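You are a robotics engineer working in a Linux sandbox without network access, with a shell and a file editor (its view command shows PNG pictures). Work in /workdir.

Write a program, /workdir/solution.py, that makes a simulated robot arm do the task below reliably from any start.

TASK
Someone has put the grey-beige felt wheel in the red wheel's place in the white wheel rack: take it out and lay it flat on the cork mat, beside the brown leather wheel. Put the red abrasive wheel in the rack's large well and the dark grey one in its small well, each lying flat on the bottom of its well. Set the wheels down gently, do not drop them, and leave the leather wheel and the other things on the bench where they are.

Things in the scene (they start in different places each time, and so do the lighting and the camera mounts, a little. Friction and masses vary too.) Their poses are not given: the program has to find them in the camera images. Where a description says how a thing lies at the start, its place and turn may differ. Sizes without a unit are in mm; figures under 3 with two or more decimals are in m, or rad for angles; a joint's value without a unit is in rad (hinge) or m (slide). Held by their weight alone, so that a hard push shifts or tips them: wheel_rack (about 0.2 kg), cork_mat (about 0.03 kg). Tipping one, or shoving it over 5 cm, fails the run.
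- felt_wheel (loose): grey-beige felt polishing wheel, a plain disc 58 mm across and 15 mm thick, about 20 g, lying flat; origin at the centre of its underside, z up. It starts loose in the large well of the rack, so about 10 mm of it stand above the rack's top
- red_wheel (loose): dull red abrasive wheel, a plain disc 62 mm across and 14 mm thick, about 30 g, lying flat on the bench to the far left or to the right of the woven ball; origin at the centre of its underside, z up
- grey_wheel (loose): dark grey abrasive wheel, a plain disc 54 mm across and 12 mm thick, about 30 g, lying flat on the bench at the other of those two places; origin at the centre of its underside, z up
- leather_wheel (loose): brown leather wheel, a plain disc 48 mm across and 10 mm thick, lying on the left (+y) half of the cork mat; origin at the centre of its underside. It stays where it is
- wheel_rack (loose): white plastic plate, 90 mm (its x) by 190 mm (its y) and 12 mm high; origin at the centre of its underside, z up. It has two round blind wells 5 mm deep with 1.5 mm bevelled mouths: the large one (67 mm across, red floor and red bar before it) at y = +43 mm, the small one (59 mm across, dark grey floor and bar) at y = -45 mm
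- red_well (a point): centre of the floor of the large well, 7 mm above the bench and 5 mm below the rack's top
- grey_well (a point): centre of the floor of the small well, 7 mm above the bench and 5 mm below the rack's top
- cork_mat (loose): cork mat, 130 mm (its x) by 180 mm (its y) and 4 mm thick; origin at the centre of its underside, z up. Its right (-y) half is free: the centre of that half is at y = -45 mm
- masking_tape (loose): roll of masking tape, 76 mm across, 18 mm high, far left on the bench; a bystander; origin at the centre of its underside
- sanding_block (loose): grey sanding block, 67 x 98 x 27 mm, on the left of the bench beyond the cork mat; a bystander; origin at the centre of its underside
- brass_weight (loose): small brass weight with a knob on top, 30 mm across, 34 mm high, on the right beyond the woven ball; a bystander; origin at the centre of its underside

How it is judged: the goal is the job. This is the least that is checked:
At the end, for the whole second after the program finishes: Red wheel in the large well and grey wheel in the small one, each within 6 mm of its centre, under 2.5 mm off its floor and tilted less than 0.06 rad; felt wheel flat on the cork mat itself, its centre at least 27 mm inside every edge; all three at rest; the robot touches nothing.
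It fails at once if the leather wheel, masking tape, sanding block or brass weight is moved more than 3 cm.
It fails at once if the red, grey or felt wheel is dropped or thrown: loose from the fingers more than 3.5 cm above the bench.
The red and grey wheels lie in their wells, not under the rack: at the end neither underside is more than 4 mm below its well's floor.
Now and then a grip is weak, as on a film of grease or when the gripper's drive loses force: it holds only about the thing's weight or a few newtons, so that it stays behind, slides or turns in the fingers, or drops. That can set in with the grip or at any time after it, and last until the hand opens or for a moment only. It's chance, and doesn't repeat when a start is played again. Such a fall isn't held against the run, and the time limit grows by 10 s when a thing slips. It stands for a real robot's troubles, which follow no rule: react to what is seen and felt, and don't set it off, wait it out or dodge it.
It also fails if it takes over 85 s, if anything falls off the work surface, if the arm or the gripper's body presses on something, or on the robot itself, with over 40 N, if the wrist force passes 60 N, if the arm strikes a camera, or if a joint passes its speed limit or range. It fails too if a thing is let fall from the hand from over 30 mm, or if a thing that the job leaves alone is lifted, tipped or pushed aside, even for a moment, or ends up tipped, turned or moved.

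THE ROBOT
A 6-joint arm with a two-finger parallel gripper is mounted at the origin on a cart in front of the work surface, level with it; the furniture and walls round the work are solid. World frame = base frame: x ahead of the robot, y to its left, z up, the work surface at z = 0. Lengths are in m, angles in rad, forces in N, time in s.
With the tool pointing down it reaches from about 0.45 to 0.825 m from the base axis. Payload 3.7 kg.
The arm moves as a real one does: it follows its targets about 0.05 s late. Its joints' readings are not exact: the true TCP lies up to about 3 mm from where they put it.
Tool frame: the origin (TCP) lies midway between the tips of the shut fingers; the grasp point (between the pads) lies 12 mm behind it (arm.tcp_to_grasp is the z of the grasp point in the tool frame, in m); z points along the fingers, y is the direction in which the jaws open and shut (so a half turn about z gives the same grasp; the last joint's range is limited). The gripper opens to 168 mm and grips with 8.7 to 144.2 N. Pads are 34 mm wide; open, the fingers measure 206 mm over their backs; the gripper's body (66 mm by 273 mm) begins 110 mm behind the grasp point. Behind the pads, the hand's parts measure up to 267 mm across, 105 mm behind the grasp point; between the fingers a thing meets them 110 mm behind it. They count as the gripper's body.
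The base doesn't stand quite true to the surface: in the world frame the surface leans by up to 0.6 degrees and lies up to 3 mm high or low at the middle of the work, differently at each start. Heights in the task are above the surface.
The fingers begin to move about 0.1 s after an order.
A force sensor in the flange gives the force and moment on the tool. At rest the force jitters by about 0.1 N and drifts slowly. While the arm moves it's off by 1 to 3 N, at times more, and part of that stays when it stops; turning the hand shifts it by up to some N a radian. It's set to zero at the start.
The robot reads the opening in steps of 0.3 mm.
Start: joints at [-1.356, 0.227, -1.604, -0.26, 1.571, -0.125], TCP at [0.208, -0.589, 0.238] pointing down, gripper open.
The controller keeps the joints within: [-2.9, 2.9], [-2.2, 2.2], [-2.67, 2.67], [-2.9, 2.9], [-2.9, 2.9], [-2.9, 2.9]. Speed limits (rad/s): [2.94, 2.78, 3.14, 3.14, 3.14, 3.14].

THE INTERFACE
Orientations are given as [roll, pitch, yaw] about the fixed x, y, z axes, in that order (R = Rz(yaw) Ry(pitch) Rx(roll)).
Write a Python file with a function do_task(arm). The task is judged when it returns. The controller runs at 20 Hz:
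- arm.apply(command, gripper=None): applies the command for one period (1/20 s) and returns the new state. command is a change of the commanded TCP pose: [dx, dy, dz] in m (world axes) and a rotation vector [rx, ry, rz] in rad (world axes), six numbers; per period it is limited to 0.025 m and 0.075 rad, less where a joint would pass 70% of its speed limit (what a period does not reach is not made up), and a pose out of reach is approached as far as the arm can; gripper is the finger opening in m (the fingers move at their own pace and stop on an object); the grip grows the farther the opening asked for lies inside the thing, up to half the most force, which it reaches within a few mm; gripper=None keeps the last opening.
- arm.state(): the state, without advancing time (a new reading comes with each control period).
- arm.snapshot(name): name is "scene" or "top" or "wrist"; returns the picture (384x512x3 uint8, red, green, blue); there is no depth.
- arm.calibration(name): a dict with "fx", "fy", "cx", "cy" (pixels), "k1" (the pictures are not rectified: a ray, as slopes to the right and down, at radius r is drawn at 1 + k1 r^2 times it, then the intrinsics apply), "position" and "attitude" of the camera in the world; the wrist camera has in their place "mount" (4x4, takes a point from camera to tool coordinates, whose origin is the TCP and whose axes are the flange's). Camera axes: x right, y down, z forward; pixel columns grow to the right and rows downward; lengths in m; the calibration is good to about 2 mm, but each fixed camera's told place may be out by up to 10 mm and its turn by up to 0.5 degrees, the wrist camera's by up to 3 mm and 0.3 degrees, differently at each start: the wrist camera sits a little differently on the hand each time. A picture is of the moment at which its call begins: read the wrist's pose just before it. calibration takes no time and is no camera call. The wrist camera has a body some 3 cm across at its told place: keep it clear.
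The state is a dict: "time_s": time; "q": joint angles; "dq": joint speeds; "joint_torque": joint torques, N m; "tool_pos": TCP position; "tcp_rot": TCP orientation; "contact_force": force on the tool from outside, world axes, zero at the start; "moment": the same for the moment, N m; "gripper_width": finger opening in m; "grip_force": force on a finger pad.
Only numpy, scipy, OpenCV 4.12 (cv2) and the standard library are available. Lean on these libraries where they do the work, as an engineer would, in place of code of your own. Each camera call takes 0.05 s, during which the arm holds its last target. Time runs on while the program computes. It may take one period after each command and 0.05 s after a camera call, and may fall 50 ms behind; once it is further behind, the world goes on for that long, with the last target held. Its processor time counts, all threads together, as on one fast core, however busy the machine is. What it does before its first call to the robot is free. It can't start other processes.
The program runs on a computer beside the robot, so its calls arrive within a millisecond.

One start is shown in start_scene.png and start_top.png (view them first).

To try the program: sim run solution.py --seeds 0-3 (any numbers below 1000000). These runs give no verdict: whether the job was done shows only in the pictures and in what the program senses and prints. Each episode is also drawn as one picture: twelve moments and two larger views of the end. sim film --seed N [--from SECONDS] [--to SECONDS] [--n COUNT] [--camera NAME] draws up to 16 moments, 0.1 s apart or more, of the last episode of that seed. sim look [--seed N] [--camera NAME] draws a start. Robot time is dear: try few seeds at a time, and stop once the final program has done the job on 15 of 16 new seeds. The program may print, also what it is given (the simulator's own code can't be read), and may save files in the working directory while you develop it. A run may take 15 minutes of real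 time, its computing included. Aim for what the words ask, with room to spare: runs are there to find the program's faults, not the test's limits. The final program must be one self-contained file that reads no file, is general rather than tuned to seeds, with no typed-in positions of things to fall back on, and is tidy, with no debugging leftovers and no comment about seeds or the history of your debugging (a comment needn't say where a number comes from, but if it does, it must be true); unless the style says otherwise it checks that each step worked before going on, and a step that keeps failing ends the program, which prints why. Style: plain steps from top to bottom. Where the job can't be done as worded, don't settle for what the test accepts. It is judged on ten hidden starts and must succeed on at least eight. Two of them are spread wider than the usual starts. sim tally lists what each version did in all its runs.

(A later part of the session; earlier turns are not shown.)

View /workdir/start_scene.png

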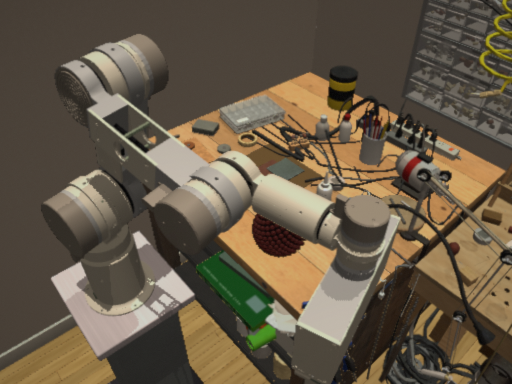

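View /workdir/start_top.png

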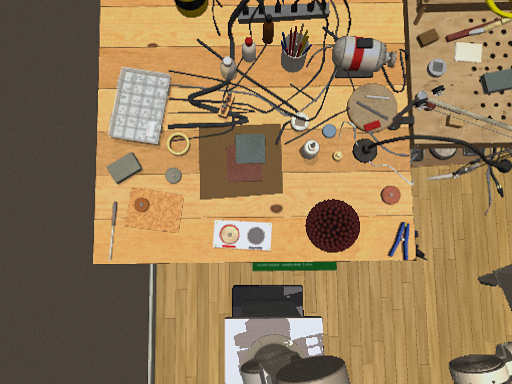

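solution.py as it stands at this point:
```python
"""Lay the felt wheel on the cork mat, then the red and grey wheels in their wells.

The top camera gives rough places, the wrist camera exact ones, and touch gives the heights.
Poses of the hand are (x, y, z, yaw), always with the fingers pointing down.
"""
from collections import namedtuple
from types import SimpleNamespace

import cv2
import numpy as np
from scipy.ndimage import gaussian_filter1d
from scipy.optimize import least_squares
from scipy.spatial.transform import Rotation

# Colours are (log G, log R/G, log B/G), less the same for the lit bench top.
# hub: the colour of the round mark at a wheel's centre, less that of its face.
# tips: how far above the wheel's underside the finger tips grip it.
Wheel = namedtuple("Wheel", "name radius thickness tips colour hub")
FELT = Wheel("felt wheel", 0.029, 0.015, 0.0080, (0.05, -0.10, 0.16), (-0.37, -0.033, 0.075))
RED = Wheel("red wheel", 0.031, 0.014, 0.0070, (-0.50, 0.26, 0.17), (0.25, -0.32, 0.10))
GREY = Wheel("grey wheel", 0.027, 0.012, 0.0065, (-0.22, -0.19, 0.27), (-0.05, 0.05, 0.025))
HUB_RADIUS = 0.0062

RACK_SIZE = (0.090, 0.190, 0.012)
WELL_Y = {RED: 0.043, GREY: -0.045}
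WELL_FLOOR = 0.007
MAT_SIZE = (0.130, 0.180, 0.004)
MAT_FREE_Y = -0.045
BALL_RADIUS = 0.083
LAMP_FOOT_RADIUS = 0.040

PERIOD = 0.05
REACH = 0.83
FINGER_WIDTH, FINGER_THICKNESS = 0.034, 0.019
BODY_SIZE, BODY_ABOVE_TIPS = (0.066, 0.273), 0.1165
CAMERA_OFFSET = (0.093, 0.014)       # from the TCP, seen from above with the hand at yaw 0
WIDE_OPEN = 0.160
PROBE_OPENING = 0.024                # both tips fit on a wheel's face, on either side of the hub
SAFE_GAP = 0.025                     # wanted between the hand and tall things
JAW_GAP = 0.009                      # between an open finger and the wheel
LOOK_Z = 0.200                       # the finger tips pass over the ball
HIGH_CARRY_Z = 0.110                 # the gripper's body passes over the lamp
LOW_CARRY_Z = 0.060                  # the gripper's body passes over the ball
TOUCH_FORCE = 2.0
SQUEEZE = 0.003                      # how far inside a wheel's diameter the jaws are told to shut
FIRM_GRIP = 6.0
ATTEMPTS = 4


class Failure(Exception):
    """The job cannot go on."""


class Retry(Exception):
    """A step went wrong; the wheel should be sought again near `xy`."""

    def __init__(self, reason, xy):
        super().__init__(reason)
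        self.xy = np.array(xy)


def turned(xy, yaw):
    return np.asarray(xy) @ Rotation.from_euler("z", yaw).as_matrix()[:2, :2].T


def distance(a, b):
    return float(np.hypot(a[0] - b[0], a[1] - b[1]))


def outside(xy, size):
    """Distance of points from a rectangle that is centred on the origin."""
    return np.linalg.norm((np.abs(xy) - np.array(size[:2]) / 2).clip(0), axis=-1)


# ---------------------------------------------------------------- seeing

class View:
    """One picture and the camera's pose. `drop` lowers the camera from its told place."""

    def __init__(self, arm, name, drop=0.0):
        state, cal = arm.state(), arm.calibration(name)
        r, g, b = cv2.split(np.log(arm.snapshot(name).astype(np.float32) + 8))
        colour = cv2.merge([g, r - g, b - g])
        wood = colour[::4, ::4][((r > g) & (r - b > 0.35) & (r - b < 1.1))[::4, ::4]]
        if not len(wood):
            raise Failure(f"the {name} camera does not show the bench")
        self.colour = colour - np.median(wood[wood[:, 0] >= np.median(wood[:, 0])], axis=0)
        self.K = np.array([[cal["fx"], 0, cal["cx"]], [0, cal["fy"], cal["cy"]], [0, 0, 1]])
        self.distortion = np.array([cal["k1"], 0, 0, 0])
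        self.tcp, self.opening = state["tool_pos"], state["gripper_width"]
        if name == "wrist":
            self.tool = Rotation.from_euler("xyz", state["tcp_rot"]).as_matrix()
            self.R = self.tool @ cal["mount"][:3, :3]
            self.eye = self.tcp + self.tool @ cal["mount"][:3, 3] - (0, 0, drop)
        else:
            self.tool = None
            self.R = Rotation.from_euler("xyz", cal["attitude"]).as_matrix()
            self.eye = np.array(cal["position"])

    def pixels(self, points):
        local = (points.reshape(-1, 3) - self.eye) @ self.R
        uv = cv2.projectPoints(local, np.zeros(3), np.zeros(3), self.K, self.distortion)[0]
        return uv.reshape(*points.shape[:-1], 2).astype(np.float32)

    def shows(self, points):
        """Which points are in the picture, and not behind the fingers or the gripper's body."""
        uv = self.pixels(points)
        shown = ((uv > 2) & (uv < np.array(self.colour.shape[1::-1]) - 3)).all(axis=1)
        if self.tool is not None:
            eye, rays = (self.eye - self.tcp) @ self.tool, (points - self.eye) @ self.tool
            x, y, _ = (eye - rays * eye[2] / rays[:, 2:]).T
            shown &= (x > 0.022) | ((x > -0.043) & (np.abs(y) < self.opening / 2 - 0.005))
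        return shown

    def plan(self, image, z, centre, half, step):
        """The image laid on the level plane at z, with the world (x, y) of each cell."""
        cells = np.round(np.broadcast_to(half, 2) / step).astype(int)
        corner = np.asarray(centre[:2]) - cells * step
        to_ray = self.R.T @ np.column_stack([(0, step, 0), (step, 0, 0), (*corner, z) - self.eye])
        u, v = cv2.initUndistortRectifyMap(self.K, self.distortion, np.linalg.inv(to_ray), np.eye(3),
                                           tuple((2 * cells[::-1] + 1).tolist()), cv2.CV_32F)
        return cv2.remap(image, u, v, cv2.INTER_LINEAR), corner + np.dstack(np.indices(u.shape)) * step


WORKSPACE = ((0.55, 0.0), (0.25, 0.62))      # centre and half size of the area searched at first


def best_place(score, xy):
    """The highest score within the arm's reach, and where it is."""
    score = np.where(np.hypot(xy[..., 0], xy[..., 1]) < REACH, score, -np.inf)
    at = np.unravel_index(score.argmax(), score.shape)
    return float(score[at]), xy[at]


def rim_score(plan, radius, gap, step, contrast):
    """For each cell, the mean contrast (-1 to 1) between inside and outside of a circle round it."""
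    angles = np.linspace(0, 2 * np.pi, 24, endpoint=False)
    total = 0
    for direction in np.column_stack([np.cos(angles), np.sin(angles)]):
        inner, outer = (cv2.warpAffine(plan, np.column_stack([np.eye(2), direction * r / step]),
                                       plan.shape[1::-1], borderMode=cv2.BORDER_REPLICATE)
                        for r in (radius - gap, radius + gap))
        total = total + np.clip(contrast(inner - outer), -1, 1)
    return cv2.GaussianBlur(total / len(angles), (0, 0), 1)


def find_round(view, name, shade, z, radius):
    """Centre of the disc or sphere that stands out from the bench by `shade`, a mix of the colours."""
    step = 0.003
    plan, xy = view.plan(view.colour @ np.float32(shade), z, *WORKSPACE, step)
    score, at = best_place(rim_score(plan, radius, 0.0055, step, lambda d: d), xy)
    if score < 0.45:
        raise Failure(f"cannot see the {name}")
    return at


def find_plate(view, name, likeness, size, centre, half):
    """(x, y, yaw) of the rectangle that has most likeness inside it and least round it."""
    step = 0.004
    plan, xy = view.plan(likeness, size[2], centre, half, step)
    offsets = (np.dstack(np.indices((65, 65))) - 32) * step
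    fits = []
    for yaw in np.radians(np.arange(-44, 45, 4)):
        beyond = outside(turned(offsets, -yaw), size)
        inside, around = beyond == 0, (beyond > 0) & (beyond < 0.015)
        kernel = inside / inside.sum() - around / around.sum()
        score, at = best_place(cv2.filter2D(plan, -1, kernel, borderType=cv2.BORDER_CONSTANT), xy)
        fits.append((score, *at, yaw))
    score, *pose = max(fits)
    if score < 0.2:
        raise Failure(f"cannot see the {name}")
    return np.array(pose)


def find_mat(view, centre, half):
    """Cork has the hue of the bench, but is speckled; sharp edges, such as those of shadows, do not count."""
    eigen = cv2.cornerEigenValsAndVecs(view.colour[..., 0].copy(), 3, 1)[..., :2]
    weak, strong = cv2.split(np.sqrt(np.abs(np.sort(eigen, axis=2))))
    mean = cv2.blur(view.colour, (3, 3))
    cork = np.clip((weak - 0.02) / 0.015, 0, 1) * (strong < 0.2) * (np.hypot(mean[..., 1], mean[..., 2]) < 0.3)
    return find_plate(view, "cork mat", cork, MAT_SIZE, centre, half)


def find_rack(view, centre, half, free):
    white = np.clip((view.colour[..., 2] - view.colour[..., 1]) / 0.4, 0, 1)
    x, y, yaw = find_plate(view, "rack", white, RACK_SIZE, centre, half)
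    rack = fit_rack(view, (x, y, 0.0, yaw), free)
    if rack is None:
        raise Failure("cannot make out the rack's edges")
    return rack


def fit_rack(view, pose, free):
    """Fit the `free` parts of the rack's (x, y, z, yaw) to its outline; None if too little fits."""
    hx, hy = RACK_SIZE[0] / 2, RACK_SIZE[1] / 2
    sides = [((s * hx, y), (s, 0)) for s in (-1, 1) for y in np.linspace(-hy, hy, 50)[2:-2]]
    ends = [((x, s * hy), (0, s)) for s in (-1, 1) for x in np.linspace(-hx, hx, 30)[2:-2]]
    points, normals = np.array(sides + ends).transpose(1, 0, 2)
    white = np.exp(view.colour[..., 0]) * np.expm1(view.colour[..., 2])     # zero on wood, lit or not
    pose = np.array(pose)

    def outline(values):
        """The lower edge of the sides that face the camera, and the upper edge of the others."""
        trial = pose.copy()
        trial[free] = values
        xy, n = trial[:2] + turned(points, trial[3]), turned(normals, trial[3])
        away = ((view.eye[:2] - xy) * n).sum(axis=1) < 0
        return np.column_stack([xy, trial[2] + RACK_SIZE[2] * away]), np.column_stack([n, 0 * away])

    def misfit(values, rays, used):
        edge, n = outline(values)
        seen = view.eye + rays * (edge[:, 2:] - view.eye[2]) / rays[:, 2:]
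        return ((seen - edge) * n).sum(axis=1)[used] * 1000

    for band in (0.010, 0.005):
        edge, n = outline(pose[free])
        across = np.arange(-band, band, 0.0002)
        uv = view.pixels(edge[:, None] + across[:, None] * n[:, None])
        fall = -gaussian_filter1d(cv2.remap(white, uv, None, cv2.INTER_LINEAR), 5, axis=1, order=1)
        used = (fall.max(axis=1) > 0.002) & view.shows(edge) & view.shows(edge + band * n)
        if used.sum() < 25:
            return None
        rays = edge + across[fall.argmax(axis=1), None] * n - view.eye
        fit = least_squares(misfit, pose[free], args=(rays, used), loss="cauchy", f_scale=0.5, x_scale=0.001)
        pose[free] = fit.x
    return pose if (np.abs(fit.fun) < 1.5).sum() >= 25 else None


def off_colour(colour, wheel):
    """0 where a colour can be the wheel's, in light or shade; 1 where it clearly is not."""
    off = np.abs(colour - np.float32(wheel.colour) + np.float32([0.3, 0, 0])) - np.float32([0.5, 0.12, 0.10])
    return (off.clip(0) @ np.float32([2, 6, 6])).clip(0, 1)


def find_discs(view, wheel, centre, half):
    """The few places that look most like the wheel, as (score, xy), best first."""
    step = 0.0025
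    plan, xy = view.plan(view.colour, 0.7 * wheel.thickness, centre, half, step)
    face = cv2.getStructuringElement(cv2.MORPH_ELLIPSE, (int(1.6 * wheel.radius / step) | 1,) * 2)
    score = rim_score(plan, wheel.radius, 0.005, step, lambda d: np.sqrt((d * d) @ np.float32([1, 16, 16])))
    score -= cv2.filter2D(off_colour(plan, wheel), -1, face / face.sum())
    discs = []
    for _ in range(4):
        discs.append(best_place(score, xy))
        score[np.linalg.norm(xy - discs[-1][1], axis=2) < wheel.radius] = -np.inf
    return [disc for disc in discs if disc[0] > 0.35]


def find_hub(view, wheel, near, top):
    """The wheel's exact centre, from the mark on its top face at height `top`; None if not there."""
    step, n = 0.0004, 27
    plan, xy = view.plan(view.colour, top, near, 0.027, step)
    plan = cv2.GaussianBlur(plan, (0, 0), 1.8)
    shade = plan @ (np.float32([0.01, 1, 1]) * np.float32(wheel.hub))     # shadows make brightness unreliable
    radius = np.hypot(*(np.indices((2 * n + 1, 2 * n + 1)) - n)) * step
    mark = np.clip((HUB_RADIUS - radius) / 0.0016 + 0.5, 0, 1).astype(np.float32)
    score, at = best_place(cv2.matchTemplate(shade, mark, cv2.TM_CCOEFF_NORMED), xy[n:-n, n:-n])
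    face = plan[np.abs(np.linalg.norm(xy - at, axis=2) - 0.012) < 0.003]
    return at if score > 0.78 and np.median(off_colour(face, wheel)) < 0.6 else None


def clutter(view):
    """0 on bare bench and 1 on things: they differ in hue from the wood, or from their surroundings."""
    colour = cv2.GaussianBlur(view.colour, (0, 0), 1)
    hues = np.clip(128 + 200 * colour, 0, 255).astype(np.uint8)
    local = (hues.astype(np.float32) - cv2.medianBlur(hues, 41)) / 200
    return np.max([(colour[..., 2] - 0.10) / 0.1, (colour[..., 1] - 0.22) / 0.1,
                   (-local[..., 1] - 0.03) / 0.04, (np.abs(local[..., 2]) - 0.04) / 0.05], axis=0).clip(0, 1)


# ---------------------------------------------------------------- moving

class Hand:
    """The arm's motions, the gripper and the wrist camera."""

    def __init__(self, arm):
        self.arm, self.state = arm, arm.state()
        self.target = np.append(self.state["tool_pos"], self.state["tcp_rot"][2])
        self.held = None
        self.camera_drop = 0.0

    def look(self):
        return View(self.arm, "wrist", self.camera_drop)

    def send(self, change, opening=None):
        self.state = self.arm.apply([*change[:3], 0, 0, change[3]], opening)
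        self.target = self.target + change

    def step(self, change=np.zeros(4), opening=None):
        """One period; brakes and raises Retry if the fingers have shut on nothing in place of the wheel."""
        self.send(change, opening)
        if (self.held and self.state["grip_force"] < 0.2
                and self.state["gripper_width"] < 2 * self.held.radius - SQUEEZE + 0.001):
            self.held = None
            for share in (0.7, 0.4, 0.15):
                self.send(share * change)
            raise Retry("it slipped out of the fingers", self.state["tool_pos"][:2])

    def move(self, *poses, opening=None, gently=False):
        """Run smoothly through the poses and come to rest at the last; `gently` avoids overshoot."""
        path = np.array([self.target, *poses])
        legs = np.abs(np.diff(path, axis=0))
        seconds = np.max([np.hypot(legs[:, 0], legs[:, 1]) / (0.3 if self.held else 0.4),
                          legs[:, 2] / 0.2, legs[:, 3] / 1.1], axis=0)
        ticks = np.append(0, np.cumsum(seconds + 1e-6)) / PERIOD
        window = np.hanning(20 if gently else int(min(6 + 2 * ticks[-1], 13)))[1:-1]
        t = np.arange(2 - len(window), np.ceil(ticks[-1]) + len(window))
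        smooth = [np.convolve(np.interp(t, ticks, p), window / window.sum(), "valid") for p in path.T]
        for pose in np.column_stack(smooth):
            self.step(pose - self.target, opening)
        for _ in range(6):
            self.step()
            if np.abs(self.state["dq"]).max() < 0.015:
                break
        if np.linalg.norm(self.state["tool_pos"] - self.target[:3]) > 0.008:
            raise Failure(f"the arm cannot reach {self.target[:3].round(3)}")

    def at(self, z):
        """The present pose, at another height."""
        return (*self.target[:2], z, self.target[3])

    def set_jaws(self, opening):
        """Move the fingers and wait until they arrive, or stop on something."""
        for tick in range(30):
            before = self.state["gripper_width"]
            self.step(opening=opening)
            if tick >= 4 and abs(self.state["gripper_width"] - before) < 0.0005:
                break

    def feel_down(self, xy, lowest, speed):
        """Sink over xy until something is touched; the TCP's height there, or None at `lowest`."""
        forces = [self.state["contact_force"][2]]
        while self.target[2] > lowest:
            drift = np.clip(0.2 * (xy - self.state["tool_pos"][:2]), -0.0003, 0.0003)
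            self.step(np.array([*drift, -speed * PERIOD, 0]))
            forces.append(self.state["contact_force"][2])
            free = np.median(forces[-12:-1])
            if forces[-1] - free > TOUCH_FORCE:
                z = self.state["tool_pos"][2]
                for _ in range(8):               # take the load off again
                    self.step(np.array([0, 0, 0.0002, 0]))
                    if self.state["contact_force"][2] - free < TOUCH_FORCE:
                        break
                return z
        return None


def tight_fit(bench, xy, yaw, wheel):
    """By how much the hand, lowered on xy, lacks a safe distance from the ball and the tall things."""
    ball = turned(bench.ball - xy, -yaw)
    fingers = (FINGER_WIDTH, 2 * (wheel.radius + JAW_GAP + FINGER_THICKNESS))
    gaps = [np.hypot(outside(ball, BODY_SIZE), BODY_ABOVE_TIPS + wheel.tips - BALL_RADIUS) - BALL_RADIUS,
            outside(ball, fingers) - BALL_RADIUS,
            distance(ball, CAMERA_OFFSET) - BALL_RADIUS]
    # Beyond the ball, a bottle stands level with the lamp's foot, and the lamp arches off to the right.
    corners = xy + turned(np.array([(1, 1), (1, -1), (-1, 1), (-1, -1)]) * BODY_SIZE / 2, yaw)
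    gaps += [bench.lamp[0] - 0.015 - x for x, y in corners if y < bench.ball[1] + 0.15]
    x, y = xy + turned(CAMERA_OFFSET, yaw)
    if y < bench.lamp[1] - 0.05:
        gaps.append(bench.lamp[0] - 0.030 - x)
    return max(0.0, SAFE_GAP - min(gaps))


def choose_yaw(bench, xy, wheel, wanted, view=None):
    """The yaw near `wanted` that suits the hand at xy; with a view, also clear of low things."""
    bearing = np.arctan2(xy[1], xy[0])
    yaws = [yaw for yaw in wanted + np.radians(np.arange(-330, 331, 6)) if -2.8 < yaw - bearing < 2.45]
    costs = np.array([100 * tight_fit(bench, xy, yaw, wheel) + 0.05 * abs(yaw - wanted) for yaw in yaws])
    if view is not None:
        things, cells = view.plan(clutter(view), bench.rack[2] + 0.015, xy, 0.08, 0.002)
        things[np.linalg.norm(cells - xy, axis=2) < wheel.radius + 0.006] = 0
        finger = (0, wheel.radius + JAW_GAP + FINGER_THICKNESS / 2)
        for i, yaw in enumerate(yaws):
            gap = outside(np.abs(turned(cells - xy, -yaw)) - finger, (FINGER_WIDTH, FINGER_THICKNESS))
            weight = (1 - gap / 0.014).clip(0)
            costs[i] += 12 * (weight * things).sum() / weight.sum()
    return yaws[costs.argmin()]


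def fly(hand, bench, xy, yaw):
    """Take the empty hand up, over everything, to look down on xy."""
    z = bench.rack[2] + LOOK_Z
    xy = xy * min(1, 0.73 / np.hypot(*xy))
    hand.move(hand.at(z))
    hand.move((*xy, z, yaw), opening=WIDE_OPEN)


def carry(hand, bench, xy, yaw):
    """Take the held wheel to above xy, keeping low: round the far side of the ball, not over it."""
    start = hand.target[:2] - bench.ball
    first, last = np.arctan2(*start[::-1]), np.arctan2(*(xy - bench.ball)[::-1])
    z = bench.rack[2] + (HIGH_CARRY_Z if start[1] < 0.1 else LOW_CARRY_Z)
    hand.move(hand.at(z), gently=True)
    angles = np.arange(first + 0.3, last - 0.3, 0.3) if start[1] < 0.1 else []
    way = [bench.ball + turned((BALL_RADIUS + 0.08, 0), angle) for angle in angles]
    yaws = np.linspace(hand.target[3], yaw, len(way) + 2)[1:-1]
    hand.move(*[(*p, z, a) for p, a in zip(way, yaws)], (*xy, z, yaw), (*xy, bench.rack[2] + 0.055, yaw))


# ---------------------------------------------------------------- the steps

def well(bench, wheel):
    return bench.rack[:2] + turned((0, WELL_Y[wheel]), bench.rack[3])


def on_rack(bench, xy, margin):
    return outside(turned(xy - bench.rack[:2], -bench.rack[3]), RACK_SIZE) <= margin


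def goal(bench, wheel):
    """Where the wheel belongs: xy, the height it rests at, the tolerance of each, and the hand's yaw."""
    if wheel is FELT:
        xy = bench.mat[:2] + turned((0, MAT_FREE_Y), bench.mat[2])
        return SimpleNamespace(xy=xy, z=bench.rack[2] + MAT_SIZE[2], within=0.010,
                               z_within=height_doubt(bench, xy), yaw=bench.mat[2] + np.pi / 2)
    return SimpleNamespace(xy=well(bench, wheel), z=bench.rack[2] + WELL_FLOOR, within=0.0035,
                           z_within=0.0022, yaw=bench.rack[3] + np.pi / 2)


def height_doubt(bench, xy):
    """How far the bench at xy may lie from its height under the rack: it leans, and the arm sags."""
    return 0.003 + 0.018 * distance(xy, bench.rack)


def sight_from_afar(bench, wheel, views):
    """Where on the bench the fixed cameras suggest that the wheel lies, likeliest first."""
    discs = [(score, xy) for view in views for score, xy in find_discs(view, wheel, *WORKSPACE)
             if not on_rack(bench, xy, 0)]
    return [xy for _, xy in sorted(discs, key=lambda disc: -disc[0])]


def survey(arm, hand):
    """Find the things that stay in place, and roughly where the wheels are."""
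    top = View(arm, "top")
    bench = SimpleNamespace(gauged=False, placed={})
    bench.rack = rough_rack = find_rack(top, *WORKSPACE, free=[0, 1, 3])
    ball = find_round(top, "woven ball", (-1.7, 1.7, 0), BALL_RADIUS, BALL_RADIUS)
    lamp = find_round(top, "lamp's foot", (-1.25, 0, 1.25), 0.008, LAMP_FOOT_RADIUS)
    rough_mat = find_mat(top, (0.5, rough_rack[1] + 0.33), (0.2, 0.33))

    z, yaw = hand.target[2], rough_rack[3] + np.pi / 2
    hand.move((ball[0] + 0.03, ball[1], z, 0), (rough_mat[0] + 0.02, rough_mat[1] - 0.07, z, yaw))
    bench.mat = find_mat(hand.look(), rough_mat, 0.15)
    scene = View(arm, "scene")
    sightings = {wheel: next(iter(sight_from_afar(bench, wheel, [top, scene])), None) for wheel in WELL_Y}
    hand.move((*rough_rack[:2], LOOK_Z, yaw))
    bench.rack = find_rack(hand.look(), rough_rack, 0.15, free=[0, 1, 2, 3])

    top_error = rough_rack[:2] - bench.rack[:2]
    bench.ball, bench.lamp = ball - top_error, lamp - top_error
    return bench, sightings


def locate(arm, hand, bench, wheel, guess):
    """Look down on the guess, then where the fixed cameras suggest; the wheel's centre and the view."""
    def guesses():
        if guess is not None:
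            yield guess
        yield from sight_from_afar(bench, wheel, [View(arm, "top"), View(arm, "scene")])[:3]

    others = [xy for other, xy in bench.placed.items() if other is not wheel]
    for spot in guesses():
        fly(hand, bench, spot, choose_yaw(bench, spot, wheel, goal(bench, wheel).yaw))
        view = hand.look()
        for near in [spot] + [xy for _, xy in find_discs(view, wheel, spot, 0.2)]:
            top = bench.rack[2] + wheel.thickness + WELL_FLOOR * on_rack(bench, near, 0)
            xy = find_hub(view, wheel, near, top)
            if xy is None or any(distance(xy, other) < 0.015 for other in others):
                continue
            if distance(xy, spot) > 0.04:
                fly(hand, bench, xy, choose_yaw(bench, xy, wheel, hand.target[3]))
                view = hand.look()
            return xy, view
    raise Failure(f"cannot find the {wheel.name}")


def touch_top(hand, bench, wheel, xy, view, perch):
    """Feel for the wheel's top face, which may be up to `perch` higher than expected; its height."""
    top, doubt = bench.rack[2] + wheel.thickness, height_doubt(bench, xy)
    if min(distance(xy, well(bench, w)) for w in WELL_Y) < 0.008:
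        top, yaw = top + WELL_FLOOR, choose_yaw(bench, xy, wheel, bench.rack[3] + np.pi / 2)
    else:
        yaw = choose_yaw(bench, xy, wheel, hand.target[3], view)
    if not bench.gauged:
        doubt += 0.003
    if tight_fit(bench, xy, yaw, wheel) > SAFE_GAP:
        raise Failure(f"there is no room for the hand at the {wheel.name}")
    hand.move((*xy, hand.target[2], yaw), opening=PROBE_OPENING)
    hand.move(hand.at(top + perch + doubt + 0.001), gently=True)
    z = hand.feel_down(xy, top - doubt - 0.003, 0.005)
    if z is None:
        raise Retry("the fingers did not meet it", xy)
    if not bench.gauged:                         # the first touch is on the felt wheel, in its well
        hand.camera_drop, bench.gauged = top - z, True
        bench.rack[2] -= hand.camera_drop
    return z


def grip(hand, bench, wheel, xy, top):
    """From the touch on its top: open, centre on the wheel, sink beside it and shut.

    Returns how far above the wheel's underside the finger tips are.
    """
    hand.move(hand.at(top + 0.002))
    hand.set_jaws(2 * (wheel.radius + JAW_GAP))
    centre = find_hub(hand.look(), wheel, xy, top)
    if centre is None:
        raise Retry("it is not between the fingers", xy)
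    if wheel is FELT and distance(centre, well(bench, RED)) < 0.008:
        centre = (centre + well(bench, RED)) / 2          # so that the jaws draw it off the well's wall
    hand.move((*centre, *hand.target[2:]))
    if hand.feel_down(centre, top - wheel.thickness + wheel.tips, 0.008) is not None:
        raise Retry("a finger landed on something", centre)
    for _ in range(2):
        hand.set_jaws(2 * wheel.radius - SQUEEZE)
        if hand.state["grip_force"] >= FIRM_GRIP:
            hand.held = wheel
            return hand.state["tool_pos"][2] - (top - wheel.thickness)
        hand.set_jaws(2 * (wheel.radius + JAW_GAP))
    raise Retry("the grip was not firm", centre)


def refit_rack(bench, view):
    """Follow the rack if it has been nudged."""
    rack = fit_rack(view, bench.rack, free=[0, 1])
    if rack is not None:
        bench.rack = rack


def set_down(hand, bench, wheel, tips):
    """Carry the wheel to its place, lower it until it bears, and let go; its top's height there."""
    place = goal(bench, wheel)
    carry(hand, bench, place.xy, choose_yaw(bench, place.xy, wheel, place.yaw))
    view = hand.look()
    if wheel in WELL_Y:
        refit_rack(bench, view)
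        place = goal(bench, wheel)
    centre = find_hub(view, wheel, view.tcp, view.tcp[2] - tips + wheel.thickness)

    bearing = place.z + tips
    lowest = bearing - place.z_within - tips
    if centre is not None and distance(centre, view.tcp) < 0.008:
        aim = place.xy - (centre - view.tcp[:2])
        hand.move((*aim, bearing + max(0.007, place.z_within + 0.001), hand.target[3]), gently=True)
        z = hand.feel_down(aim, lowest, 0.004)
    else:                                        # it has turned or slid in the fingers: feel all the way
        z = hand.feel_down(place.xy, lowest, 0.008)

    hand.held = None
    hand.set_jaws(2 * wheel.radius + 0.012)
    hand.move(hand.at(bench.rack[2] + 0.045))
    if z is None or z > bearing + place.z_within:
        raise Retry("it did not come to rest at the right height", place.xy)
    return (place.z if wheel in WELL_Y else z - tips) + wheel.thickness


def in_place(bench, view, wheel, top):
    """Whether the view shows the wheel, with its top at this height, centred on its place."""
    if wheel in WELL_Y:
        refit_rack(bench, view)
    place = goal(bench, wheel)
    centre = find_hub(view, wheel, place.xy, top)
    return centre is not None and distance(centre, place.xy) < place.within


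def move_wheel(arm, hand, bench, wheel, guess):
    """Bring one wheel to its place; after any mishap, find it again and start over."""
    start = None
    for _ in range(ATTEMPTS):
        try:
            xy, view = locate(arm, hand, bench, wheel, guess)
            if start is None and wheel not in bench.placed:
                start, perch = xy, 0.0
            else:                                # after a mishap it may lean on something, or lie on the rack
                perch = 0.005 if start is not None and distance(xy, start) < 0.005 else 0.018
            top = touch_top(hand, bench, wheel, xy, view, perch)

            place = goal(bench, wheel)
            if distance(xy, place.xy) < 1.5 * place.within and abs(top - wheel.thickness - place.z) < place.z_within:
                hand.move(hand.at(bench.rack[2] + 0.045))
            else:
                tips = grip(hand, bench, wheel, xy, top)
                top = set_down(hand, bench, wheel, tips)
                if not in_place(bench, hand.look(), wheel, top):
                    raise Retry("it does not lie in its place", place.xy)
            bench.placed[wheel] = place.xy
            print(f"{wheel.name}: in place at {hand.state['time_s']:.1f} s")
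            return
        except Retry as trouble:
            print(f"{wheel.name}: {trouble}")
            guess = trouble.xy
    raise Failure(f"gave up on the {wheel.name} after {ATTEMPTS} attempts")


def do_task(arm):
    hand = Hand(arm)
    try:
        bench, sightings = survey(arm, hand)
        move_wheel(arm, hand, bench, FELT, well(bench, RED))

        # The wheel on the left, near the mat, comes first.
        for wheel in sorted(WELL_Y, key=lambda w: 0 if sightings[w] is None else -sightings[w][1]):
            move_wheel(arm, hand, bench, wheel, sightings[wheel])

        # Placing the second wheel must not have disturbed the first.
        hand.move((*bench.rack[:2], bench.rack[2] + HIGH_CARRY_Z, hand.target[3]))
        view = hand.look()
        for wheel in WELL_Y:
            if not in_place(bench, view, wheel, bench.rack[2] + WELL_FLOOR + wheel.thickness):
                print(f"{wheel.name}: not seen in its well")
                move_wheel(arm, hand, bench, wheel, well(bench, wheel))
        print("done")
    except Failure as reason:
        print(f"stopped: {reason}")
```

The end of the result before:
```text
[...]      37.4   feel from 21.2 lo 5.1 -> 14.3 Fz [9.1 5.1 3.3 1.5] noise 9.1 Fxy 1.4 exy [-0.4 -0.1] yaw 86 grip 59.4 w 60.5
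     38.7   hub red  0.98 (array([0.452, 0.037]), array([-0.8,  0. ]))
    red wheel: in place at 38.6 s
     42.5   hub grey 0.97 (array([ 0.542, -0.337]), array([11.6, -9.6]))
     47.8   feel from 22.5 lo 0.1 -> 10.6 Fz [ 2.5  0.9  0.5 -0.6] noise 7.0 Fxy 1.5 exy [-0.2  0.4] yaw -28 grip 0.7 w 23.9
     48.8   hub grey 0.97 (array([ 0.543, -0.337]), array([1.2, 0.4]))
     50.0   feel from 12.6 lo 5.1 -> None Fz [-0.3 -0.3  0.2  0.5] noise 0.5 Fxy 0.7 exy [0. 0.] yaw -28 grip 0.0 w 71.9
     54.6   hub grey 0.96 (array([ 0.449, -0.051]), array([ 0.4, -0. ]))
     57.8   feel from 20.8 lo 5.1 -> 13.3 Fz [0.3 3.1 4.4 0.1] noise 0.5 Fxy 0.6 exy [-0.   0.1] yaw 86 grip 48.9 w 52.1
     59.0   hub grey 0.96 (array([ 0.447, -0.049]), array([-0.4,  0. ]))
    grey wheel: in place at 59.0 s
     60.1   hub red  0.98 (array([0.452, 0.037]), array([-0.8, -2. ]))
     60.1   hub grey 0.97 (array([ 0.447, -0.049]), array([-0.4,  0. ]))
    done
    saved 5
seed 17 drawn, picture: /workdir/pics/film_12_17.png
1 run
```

```bash
cd /workdir; python3 - <<'E'
s=open('solution.py').read()
def rep(a,b):
    global s
    assert s.count(a)==1,a
    s=s.replace(a,b)
rep('''    hand.move(hand.at(z))
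    hand.move((*xy, z, yaw), opening=WIDE_OPEN)''','''    hand.move(hand.at(z), (*xy, z, yaw), opening=WIDE_OPEN)''')
rep('''    hand.move((*xy, hand.target[2], yaw), opening=PROBE_OPENING)
    hand.move(hand.at(top + perch + doubt + 0.001), gently=True)
    z = hand.feel_down(xy, top - doubt - 0.003, 0.005)''','''    hand.move((*xy, hand.target[2], yaw), (*xy, top + perch + doubt + 0.001, yaw),
              opening=PROBE_OPENING, gently=True)
    z = hand.feel_down(xy, top - doubt - 0.006, 0.005)''')
rep('''    if not bench.gauged:
        doubt += 0.003
''','')
rep('''    hand.move((*centre, *hand.target[2:]))
''','''    if distance(centre, hand.target) > 0.003:
        hand.move((*centre, *hand.target[2:]))
''')
rep("hand.move((*rough_rack[:2], LOOK_Z, yaw))","hand.move((*well(bench, RED), LOOK_Z, yaw))")
rep('''            guess = trouble.xy
''','''            guess = trouble.xy
            hand.move(hand.at(max(hand.target[2], bench.rack[2] + CLEAR_Z)))
''')
s=s.replace("bench.rack[2] + 0.045","bench.rack[2] + CLEAR_Z")
rep("TOUCH_FORCE = 2.0","CLEAR_Z = 0.045                      # the finger tips pass over the low things\nTOUCH_FORCE = 2.0")
open('solution.py','w').write(s)
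E
cat > faults.py <<'E'

# fault injection: felt stays behind; first well wheel is set on the rim; second is left on the way
_n={}
def once(k):
    _n[k]=_n.get(k,0)+1; return _n[k]==1
_carry=carry; _hub=find_hub
def carry(hand,bench,xy,yaw):
    w=hand.held
    if w is FELT and 'stay' in MODE and once('stay'):
        hand.held=None; hand.set_jaws(.075); hand.move(hand.at(hand.target[2]+.011)); hand.held=w
        hand.move(hand.at(.06),opening=2*w.radius-SQUEEZE)
    if w is not FELT and 'way' in MODE and hand.target[1]<-.1 and once('way'):
        z=hand.target[2]; p=bench.ball+(.15,.16)
        _carry(hand,bench,p,1.); hand.move(hand.at(z+.018)); hand.held=None; hand.set_jaws(.08); hand.move(hand.at(.11)); hand.held=w
        hand.move((*(p+(-.06,.05)),.11,1.)) if 0 else None
        hand.held=None; raise Retry('INJECTED drop',p+(-.07,-.05))
    _carry(hand,bench,xy,yaw)
    if w is not FELT and 'rim' in MODE and once('rim'): _n['bias']=-1
def find_hub(v,w,near,top):
    r=_hub(v,w,near,top)
    if _n.get('bias')==-1: _n['bias']=0; return r+BIAS
    return r
E
(cat solution.py tail.py; echo "MODE='stay rim'; BIAS=np.array([.003,-.0055])"; cat faults.py) > f1.py
(cat solution.py tail.py; echo "MODE='way'"; cat faults.py) > f2.py
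(cat solution.py tail.py; echo "MODE='rim'; BIAS=np.array([-.007,.002])"; cat faults.py) > f3.py
sim run f1.py --seeds 4 > o1.txt & sim run f2.py --seeds 6 > o2.txt & sim run f3.py --seeds 23 > o3.txt; wait; cat o1.txt o2.txt o3.txt
```

```text
seed 4: ran (94.66 s, 0.61 s of it while the program computed)
  peaks (forces smoothed over 0.04 s; joint_speed as a share of its limit): {'wrist_N': 10.14, 'joint_speed': 0.37}
  printed:
      4.9 rack [ 0.4478  0.0605  0.0028 -0.2032] mat [0.42  0.347 0.   ] ball [ 0.4425 -0.1875] lamp [ 0.6945 -0.3165] [array([ 0.505, -0.39 ]), array([0.565, 0.325])]
      5.8   hub felt 0.97 (array([0.457, 0.103]), array([0.8, 0.4]))
      9.0   feel from 29.5 lo 15.0 -> 25.2 Fz [5.3 5.  2.4 0.3] noise 5.3 Fxy 1.4 exy [0.4 0.1] yaw 78 grip 0.3 w 23.9
     10.0   hub felt 0.98 (array([0.459, 0.104]), array([1.2, 0.8]))
     11.1   feel from 27.2 lo 18.2 -> None Fz [0.  0.5 0.5 0.4] noise 0.4 Fxy 0.8 exy [-0.1  0.2] yaw 78 grip 0.0 w 75.9
    felt wheel: it slipped out of the fingers
     14.9   hub felt 0.97 (array([0.457, 0.103]), array([-2.8,  0. ]))
     19.1   feel from 35.0 lo 15.5 -> 25.3 Fz [7.5 7.5 3.7 0.9] noise 7.5 Fxy 1.7 exy [ 0.1 -0.1] yaw 78 grip 0.7 w 23.9
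     20.1   hub felt 0.98 (array([0.458, 0.104]), array([1.2, 0.4]))
     21.3   feel from 27.3 lo 18.3 -> None Fz [ 0.4  0.4  0.2 -0. ] noise 0.5 Fxy 0.9 exy [-0.2 -0.2] yaw 78 grip 0.0 w 75.9
     24.2   hub felt 0.98 (array([0.421, 0.302]), array([0.8, 1.2]))
     27.7   feel from 23.6 lo -0.1 -> 15.3 Fz [ 2.6  3.5  2.  -0. ] noise 2.6 Fxy 1.4 exy [0.5 0.1] yaw 90 grip 21.1 w 55.4
     29.0   hub felt 0.98 (array([0.42 , 0.302]), array([ 0. , -0.4]))
    felt wheel: in place at 28.9 s
     30.9   hub grey 0.93 (array([0.569, 0.323]), array([ 4.4, -1.6]))
     35.0   feel from 24.5 lo 1.0 -> 15.2 Fz [4.5 3.7 3.5 1.4] noise 4.5 Fxy 1.1 exy [ 0.7 -0. ] yaw 78 grip 1.0 w 23.9
     35.9   hub grey 0.96 (array([0.571, 0.325]), array([1.2, 1.2]))
     36.9   feel from 17.2 lo 9.7 -> None Fz [-0.4  0.  -0.2 -0.4] noise 0.1 Fxy 0.4 exy [0.5 0.2] yaw 78 grip 0.0 w 71.9
     40.3   hub grey 0.97 (array([0.439, 0.017]), array([0.8, 0. ]))
     42.1   feel from 24.1 lo 8.0 -> 22.0 Fz [0.2 2.5 2.1 1.2] noise 0.3 Fxy 0.4 exy [-0.6  0.1] yaw 78 grip 26.2 w 52.8
    grey wheel: it did not come to rest at the right height
     44.9   hub grey 0.94 (array([0.435, 0.02 ]), array([-4.4,  2.8]))
     50.6   feel from 45.0 lo 12.5 -> 27.3 Fz [6.3 5.5 2.9 1.3] noise 6.3 Fxy 1.5 exy [-0.   0.1] yaw 78 grip 1.0 w 23.9
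     51.5   hub grey 0.97 (array([0.437, 0.022]), array([2. , 1.6]))
     52.5   feel from 29.3 lo 21.8 -> None Fz [ 0.2 -0.1 -0.1 -0.3] noise 0.2 Fxy 0.4 exy [-0.1  0.1] yaw 78 grip 0.0 w 71.9
    grey wheel: the grip was not firm
     56.3   hub grey 0.93 (array([0.437, 0.019]), array([-0.4, -3.2]))
     62.9   feel from 45.0 lo 12.4 -> 22.4 Fz [9.9 3.7 1.9 0.3] noise 10.5 Fxy 2.3 exy [-0.1  0.2] yaw 78 grip 0.2 w 23.9
    grey wheel: in place at 63.7 s
     66.2   hub red  0.97 (array([ 0.515, -0.395]), array([10.4, -4.8]))
     70.9   feel from 29.6 lo -0.1 -> 18.8 Fz [7.  2.5 3.1 1.7] noise 8.9 Fxy 1.1 exy [ 0.4 -0.1] yaw 84 grip 1.2 w 23.9
     71.9   hub red  0.98 (array([ 0.516, -0.394]), array([0.8, 0.4]))
     73.0   feel from 20.8 lo 11.8 -> None Fz [-0.1  0.3 -0.1 -0.4] noise 0.7 Fxy 0.6 exy [-0.2  0.4] yaw 84 grip 0.0 w 80.0
    red wheel: it slipped out of the fingers
     75.9   hub red  0.97 (array([ 0.515, -0.394]), array([-2.4,  1.6]))
     81.0   feel from 34.5 lo -0.0 -> 18.8 Fz [-0.2  3.2  3.4  1.7] noise 0.6 Fxy 1.4 exy [ 0.5 -0.2] yaw 90 grip 0.9 w 23.9
     82.0   hub red  0.98 (array([ 0.517, -0.395]), array([ 1.6, -0.4]))
     83.2   feel from 20.8 lo 11.8 -> None Fz [ 0.2 -0.  -0.1  0.1] noise 0.5 Fxy 0.5 exy [-0.1  0.3] yaw 90 grip 0.0 w 80.0
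     87.9   hub red  0.98 (array([0.459, 0.104]), array([ 0.8, -0.4]))
     91.0   feel from 24.4 lo 8.0 -> 17.5 Fz [8.9 5.8 2.8 1.9] noise 8.9 Fxy 1.5 exy [-0.4 -0.2] yaw 78 grip 57.4 w 60.5
     92.2   hub red  0.97 (array([0.457, 0.102]), array([-0.8,  0. ]))
    red wheel: in place at 92.2 s
     93.3   hub red  0.98 (array([0.456, 0.102]), array([-1.2, -2. ]))
     93.3   hub grey 0.93 (array([0.438, 0.02 ]), array([-1.2,  2.4]))
    done
    saved 11
seed 4 drawn, picture: /workdir/pics/film_16_4.png
1 run
seed 6: ran (73.82 s, 0.52 s of it while the program computed)
  peaks (forces smoothed over 0.04 s; joint_speed as a share of its limit): {'wrist_N': 8.09, 'joint_speed': 0.4}
  printed:
      5.0 rack [ 0.4394  0.0548  0.0072 -0.0583] mat [0.424  0.3177 0.2094] ball [ 0.4475 -0.1889] lamp [ 0.7025 -0.3179] [array([0.5525, 0.34  ]), array([ 0.5075, -0.2775])]
      5.9   hub felt 0.98 (array([0.444, 0.099]), array([2. , 1.6]))
     10.2   feel from 34.0 lo 19.4 -> 25.0 Fz [7.6 4.6 2.2 1. ] noise 8.3 Fxy 2.1 exy [-0.2  0. ] yaw 87 grip 0.4 w 23.9
     11.2   hub felt 0.98 (array([0.446, 0.1  ]), array([1.6, 0.4]))
     12.3   feel from 27.0 lo 18.0 -> None Fz [-0.2 -0.1 -0.2  0.2] noise 0.5 Fxy 0.5 exy [-0. -0.] yaw 87 grip 0.0 w 75.9
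     15.2   hub felt 0.98 (array([0.435, 0.274]), array([1.2, 1.6]))
     18.3   feel from 22.9 lo 0.1 -> 15.5 Fz [1.8 4.6 6.1 1.1] noise 1.8 Fxy 1.8 exy [ 0. -0.] yaw 102 grip 21.2 w 55.4
     19.6   hub felt 0.98 (array([0.433, 0.273]), array([ 0. , -0.4]))
    felt wheel: in place at 19.5 s
     21.4   hub red  0.97 (array([0.552, 0.341]), array([0. , 1.2]))
     25.1   feel from 26.5 lo 2.5 -> 17.7 Fz [0.4 0.1 4.7 1.9] noise 0.6 Fxy 1.6 exy [-0.2 -0.1] yaw 87 grip 0.6 w 23.9
     26.1   hub red  0.98 (array([0.554, 0.343]), array([2. , 1.6]))
     27.2   feel from 19.7 lo 10.7 -> None Fz [ 0.2 -0.2 -0.1  0.5] noise 0.4 Fxy 0.8 exy [-0.3  0.1] yaw 87 grip 0.0 w 80.0
     30.4   hub red  0.98 (array([0.443, 0.098]), array([1.6, 0.4]))
     33.5   feel from 24.1 lo 7.8 -> 17.2 Fz [9.4 5.5 3.3 1.5] noise 9.4 Fxy 2.3 exy [-0.5 -0.2] yaw 87 grip 57.5 w 60.5
     34.8   hub red  0.98 (array([0.442, 0.097]), array([-0.8,  0. ]))
    red wheel: in place at 34.8 s
     38.5   hub grey 0.96 (array([ 0.498, -0.287]), array([-9.6, -9.2]))
     43.1   feel from 25.2 lo -0.2 -> 14.6 Fz [4.6 2.5 2.4 1.7] noise 7.2 Fxy 0.8 exy [ 0.3 -0. ] yaw -63 grip 0.7 w 23.9
     44.0   hub grey 0.96 (array([ 0.498, -0.287]), array([ 0. , -0.4]))
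     45.0   feel from 16.6 lo 9.1 -> None Fz [-0.3  0.   0.1  0.4] noise 0.6 Fxy 0.5 exy [-0.3 -0. ] yaw -63 grip 0.0 w 71.9
    grey wheel: INJECTED drop
     53.7   hub grey 0.52 None
     53.7   hub grey 0.96 (array([ 0.597, -0.033]), array([ 0. , -1.2]))
     61.6   feel from 40.2 lo 2.8 -> 17.8 Fz [3.1 4.5 2.4 1.9] noise 3.1 Fxy 1.4 exy [0.6 0.2] yaw 9 grip 0.9 w 23.9
     62.5   hub grey 0.97 (array([ 0.599, -0.033]), array([ 1.6, -0.4]))
     63.5   feel from 19.8 lo 12.3 -> None Fz [ 0.2  0.2 -0.1 -0.1] noise 0.2 Fxy 0.5 exy [-0.  -0.3] yaw 9 grip 0.0 w 71.9
     67.0   hub grey 0.97 (array([0.44 , 0.009]), array([1.6, 0.4]))
     70.2   feel from 23.8 lo 7.8 -> 16.7 Fz [9.8 5.3 3.1 1.8] noise 9.8 Fxy 1.4 exy [-0.4  0.1] yaw 87 grip 47.2 w 52.1
     71.4   hub grey 0.97 (array([0.437, 0.011]), array([-0.8,  0. ]))
    grey wheel: in place at 71.3 s
     72.5   hub red  0.97 (array([0.442, 0.097]), array([-0.8, -2. ]))
     72.5   hub grey 0.97 (array([0.437, 0.011]), array([-0.8,  0. ]))
    done
    saved 9
seed 6 drawn, picture: /workdir/pics/film_17_6.png
1 run
seed 23: ran (77.86 s, 0.51 s of it while the program computed)
  peaks (forces smoothed over 0.04 s; joint_speed as a share of its limit): {'wrist_N': 9.99, 'joint_speed': 0.43}
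  printed:
      4.9 rack [ 0.4529  0.0013  0.0085 -0.1924] mat [ 0.432   0.319  -0.0698] ball [ 0.4437 -0.1877] lamp [ 0.6957 -0.3197] [array([0.57  , 0.3725]), array([ 0.54 , -0.405])]
      5.7   hub felt 0.98 (array([0.462, 0.046]), array([0.8, 2. ]))
     10.3   feel from 35.3 lo 20.7 -> 24.1 Fz [9.4 4.7 2.4 1.2] noise 9.9 Fxy 2.2 exy [ 0.  -0.1] yaw 79 grip 1.0 w 23.9
     11.3   hub felt 0.98 (array([0.463, 0.046]), array([0.8, 0.8]))
     12.4   feel from 26.1 lo 17.1 -> None Fz [-0.3 -0.5 -0.  -0.1] noise 0.3 Fxy 0.5 exy [-0.1  0. ] yaw 79 grip 0.0 w 75.9
     15.5   hub felt 0.98 (array([0.43 , 0.274]), array([1.2, 1.6]))
     19.7   feel from 23.4 lo -1.8 -> 13.3 Fz [6.8 4.3 2.3 1. ] noise 10.7 Fxy 3.3 exy [-0.5 -0. ] yaw 86 grip 20.5 w 55.4
     20.9   hub felt 0.98 (array([0.428, 0.274]), array([-0.8, -0.4]))
    felt wheel: in place at 20.9 s
     22.9   hub red  0.97 (array([0.566, 0.379]), array([-4.4,  6. ]))
     28.1   feel from 27.2 lo 0.0 -> 15.9 Fz [ 4.4  1.6  1.4 -0.4] noise 7.9 Fxy 1.7 exy [-0.2 -0.3] yaw 109 grip 1.0 w 23.9
     29.1   hub red  0.98 (array([0.566, 0.381]), array([0.4, 2.4]))
     30.2   feel from 17.9 lo 8.9 -> None Fz [0.3 0.5 0.3 0.7] noise 1.0 Fxy 0.9 exy [0.3 0.2] yaw 109 grip 0.0 w 80.0
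     33.7   hub red  0.98 (array([0.462, 0.044]), array([0.8, 0. ]))
     35.9   feel from 23.8 lo 6.9 -> 21.9 Fz [3.7 2.4 1.8 0.2] noise 10.4 Fxy 2.5 exy [-1.   0.3] yaw 79 grip 55.7 w 60.1
    red wheel: it did not come to rest at the right height
     38.6   hub red  0.97 (array([0.466, 0.04 ]), array([ 4.4, -3.6]))
     44.3   feel from 45.9 lo 13.4 -> 28.3 Fz [6.9 2.7 1.9 0.3] noise 7.1 Fxy 1.6 exy [-0.1 -0.2] yaw 79 grip 0.5 w 23.9
     45.3   hub red  0.98 (array([0.466, 0.044]), array([0. , 3.2]))
     46.5   feel from 30.3 lo 21.3 -> None Fz [ 0.1  0.3 -0.   0. ] noise 0.4 Fxy 0.7 exy [-0.2  0. ] yaw 79 grip 0.0 w 80.0
    red wheel: the grip was not firm
     50.3   hub red  0.97 (array([0.46 , 0.042]), array([-6.4, -1.2]))
     57.0   feel from 45.9 lo 13.4 -> 23.3 Fz [7.5 6.4 2.2 1.1] noise 7.5 Fxy 1.7 exy [0. 0.] yaw 79 grip 0.9 w 23.9
    red wheel: in place at 57.7 s
     60.4   hub grey 0.96 (array([ 0.54 , -0.399]), array([-0.4,  6.4]))
     64.7   feel from 25.5 lo -2.2 -> 17.8 Fz [3.7 3.9 3.1 1.5] noise 6.6 Fxy 1.3 exy [-0.2  0.2] yaw -5 grip 0.7 w 23.9
     65.6   hub grey 0.97 (array([ 0.542, -0.399]), array([2.4, 0. ]))
     66.5   feel from 19.8 lo 12.3 -> None Fz [-0.   0.4  0.3  0.2] noise 0.4 Fxy 0.7 exy [ 0.4 -0.4] yaw -5 grip 0.0 w 71.9
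     71.0   hub grey 0.97 (array([ 0.447, -0.042]), array([ 0.8, -0. ]))
     74.2   feel from 23.4 lo 6.9 -> 16.8 Fz [ 6.8  3.4  2.  -0.1] noise 11.6 Fxy 2.4 exy [-0.6  0. ] yaw 79 grip 43.9 w 52.1
     75.5   hub grey 0.97 (array([ 0.445, -0.043]), array([-0.4, -0.4]))
    grey wheel: in place at 75.4 s
     76.5   hub red  0.97 (array([0.46 , 0.043]), array([-2. , -0.8]))
     76.5   hub grey 0.96 (array([ 0.445, -0.044]), array([-0.8, -1.2]))
    done
    saved 10
seed 23 drawn, picture: /workdir/pics/film_15_23.png
1 run
```

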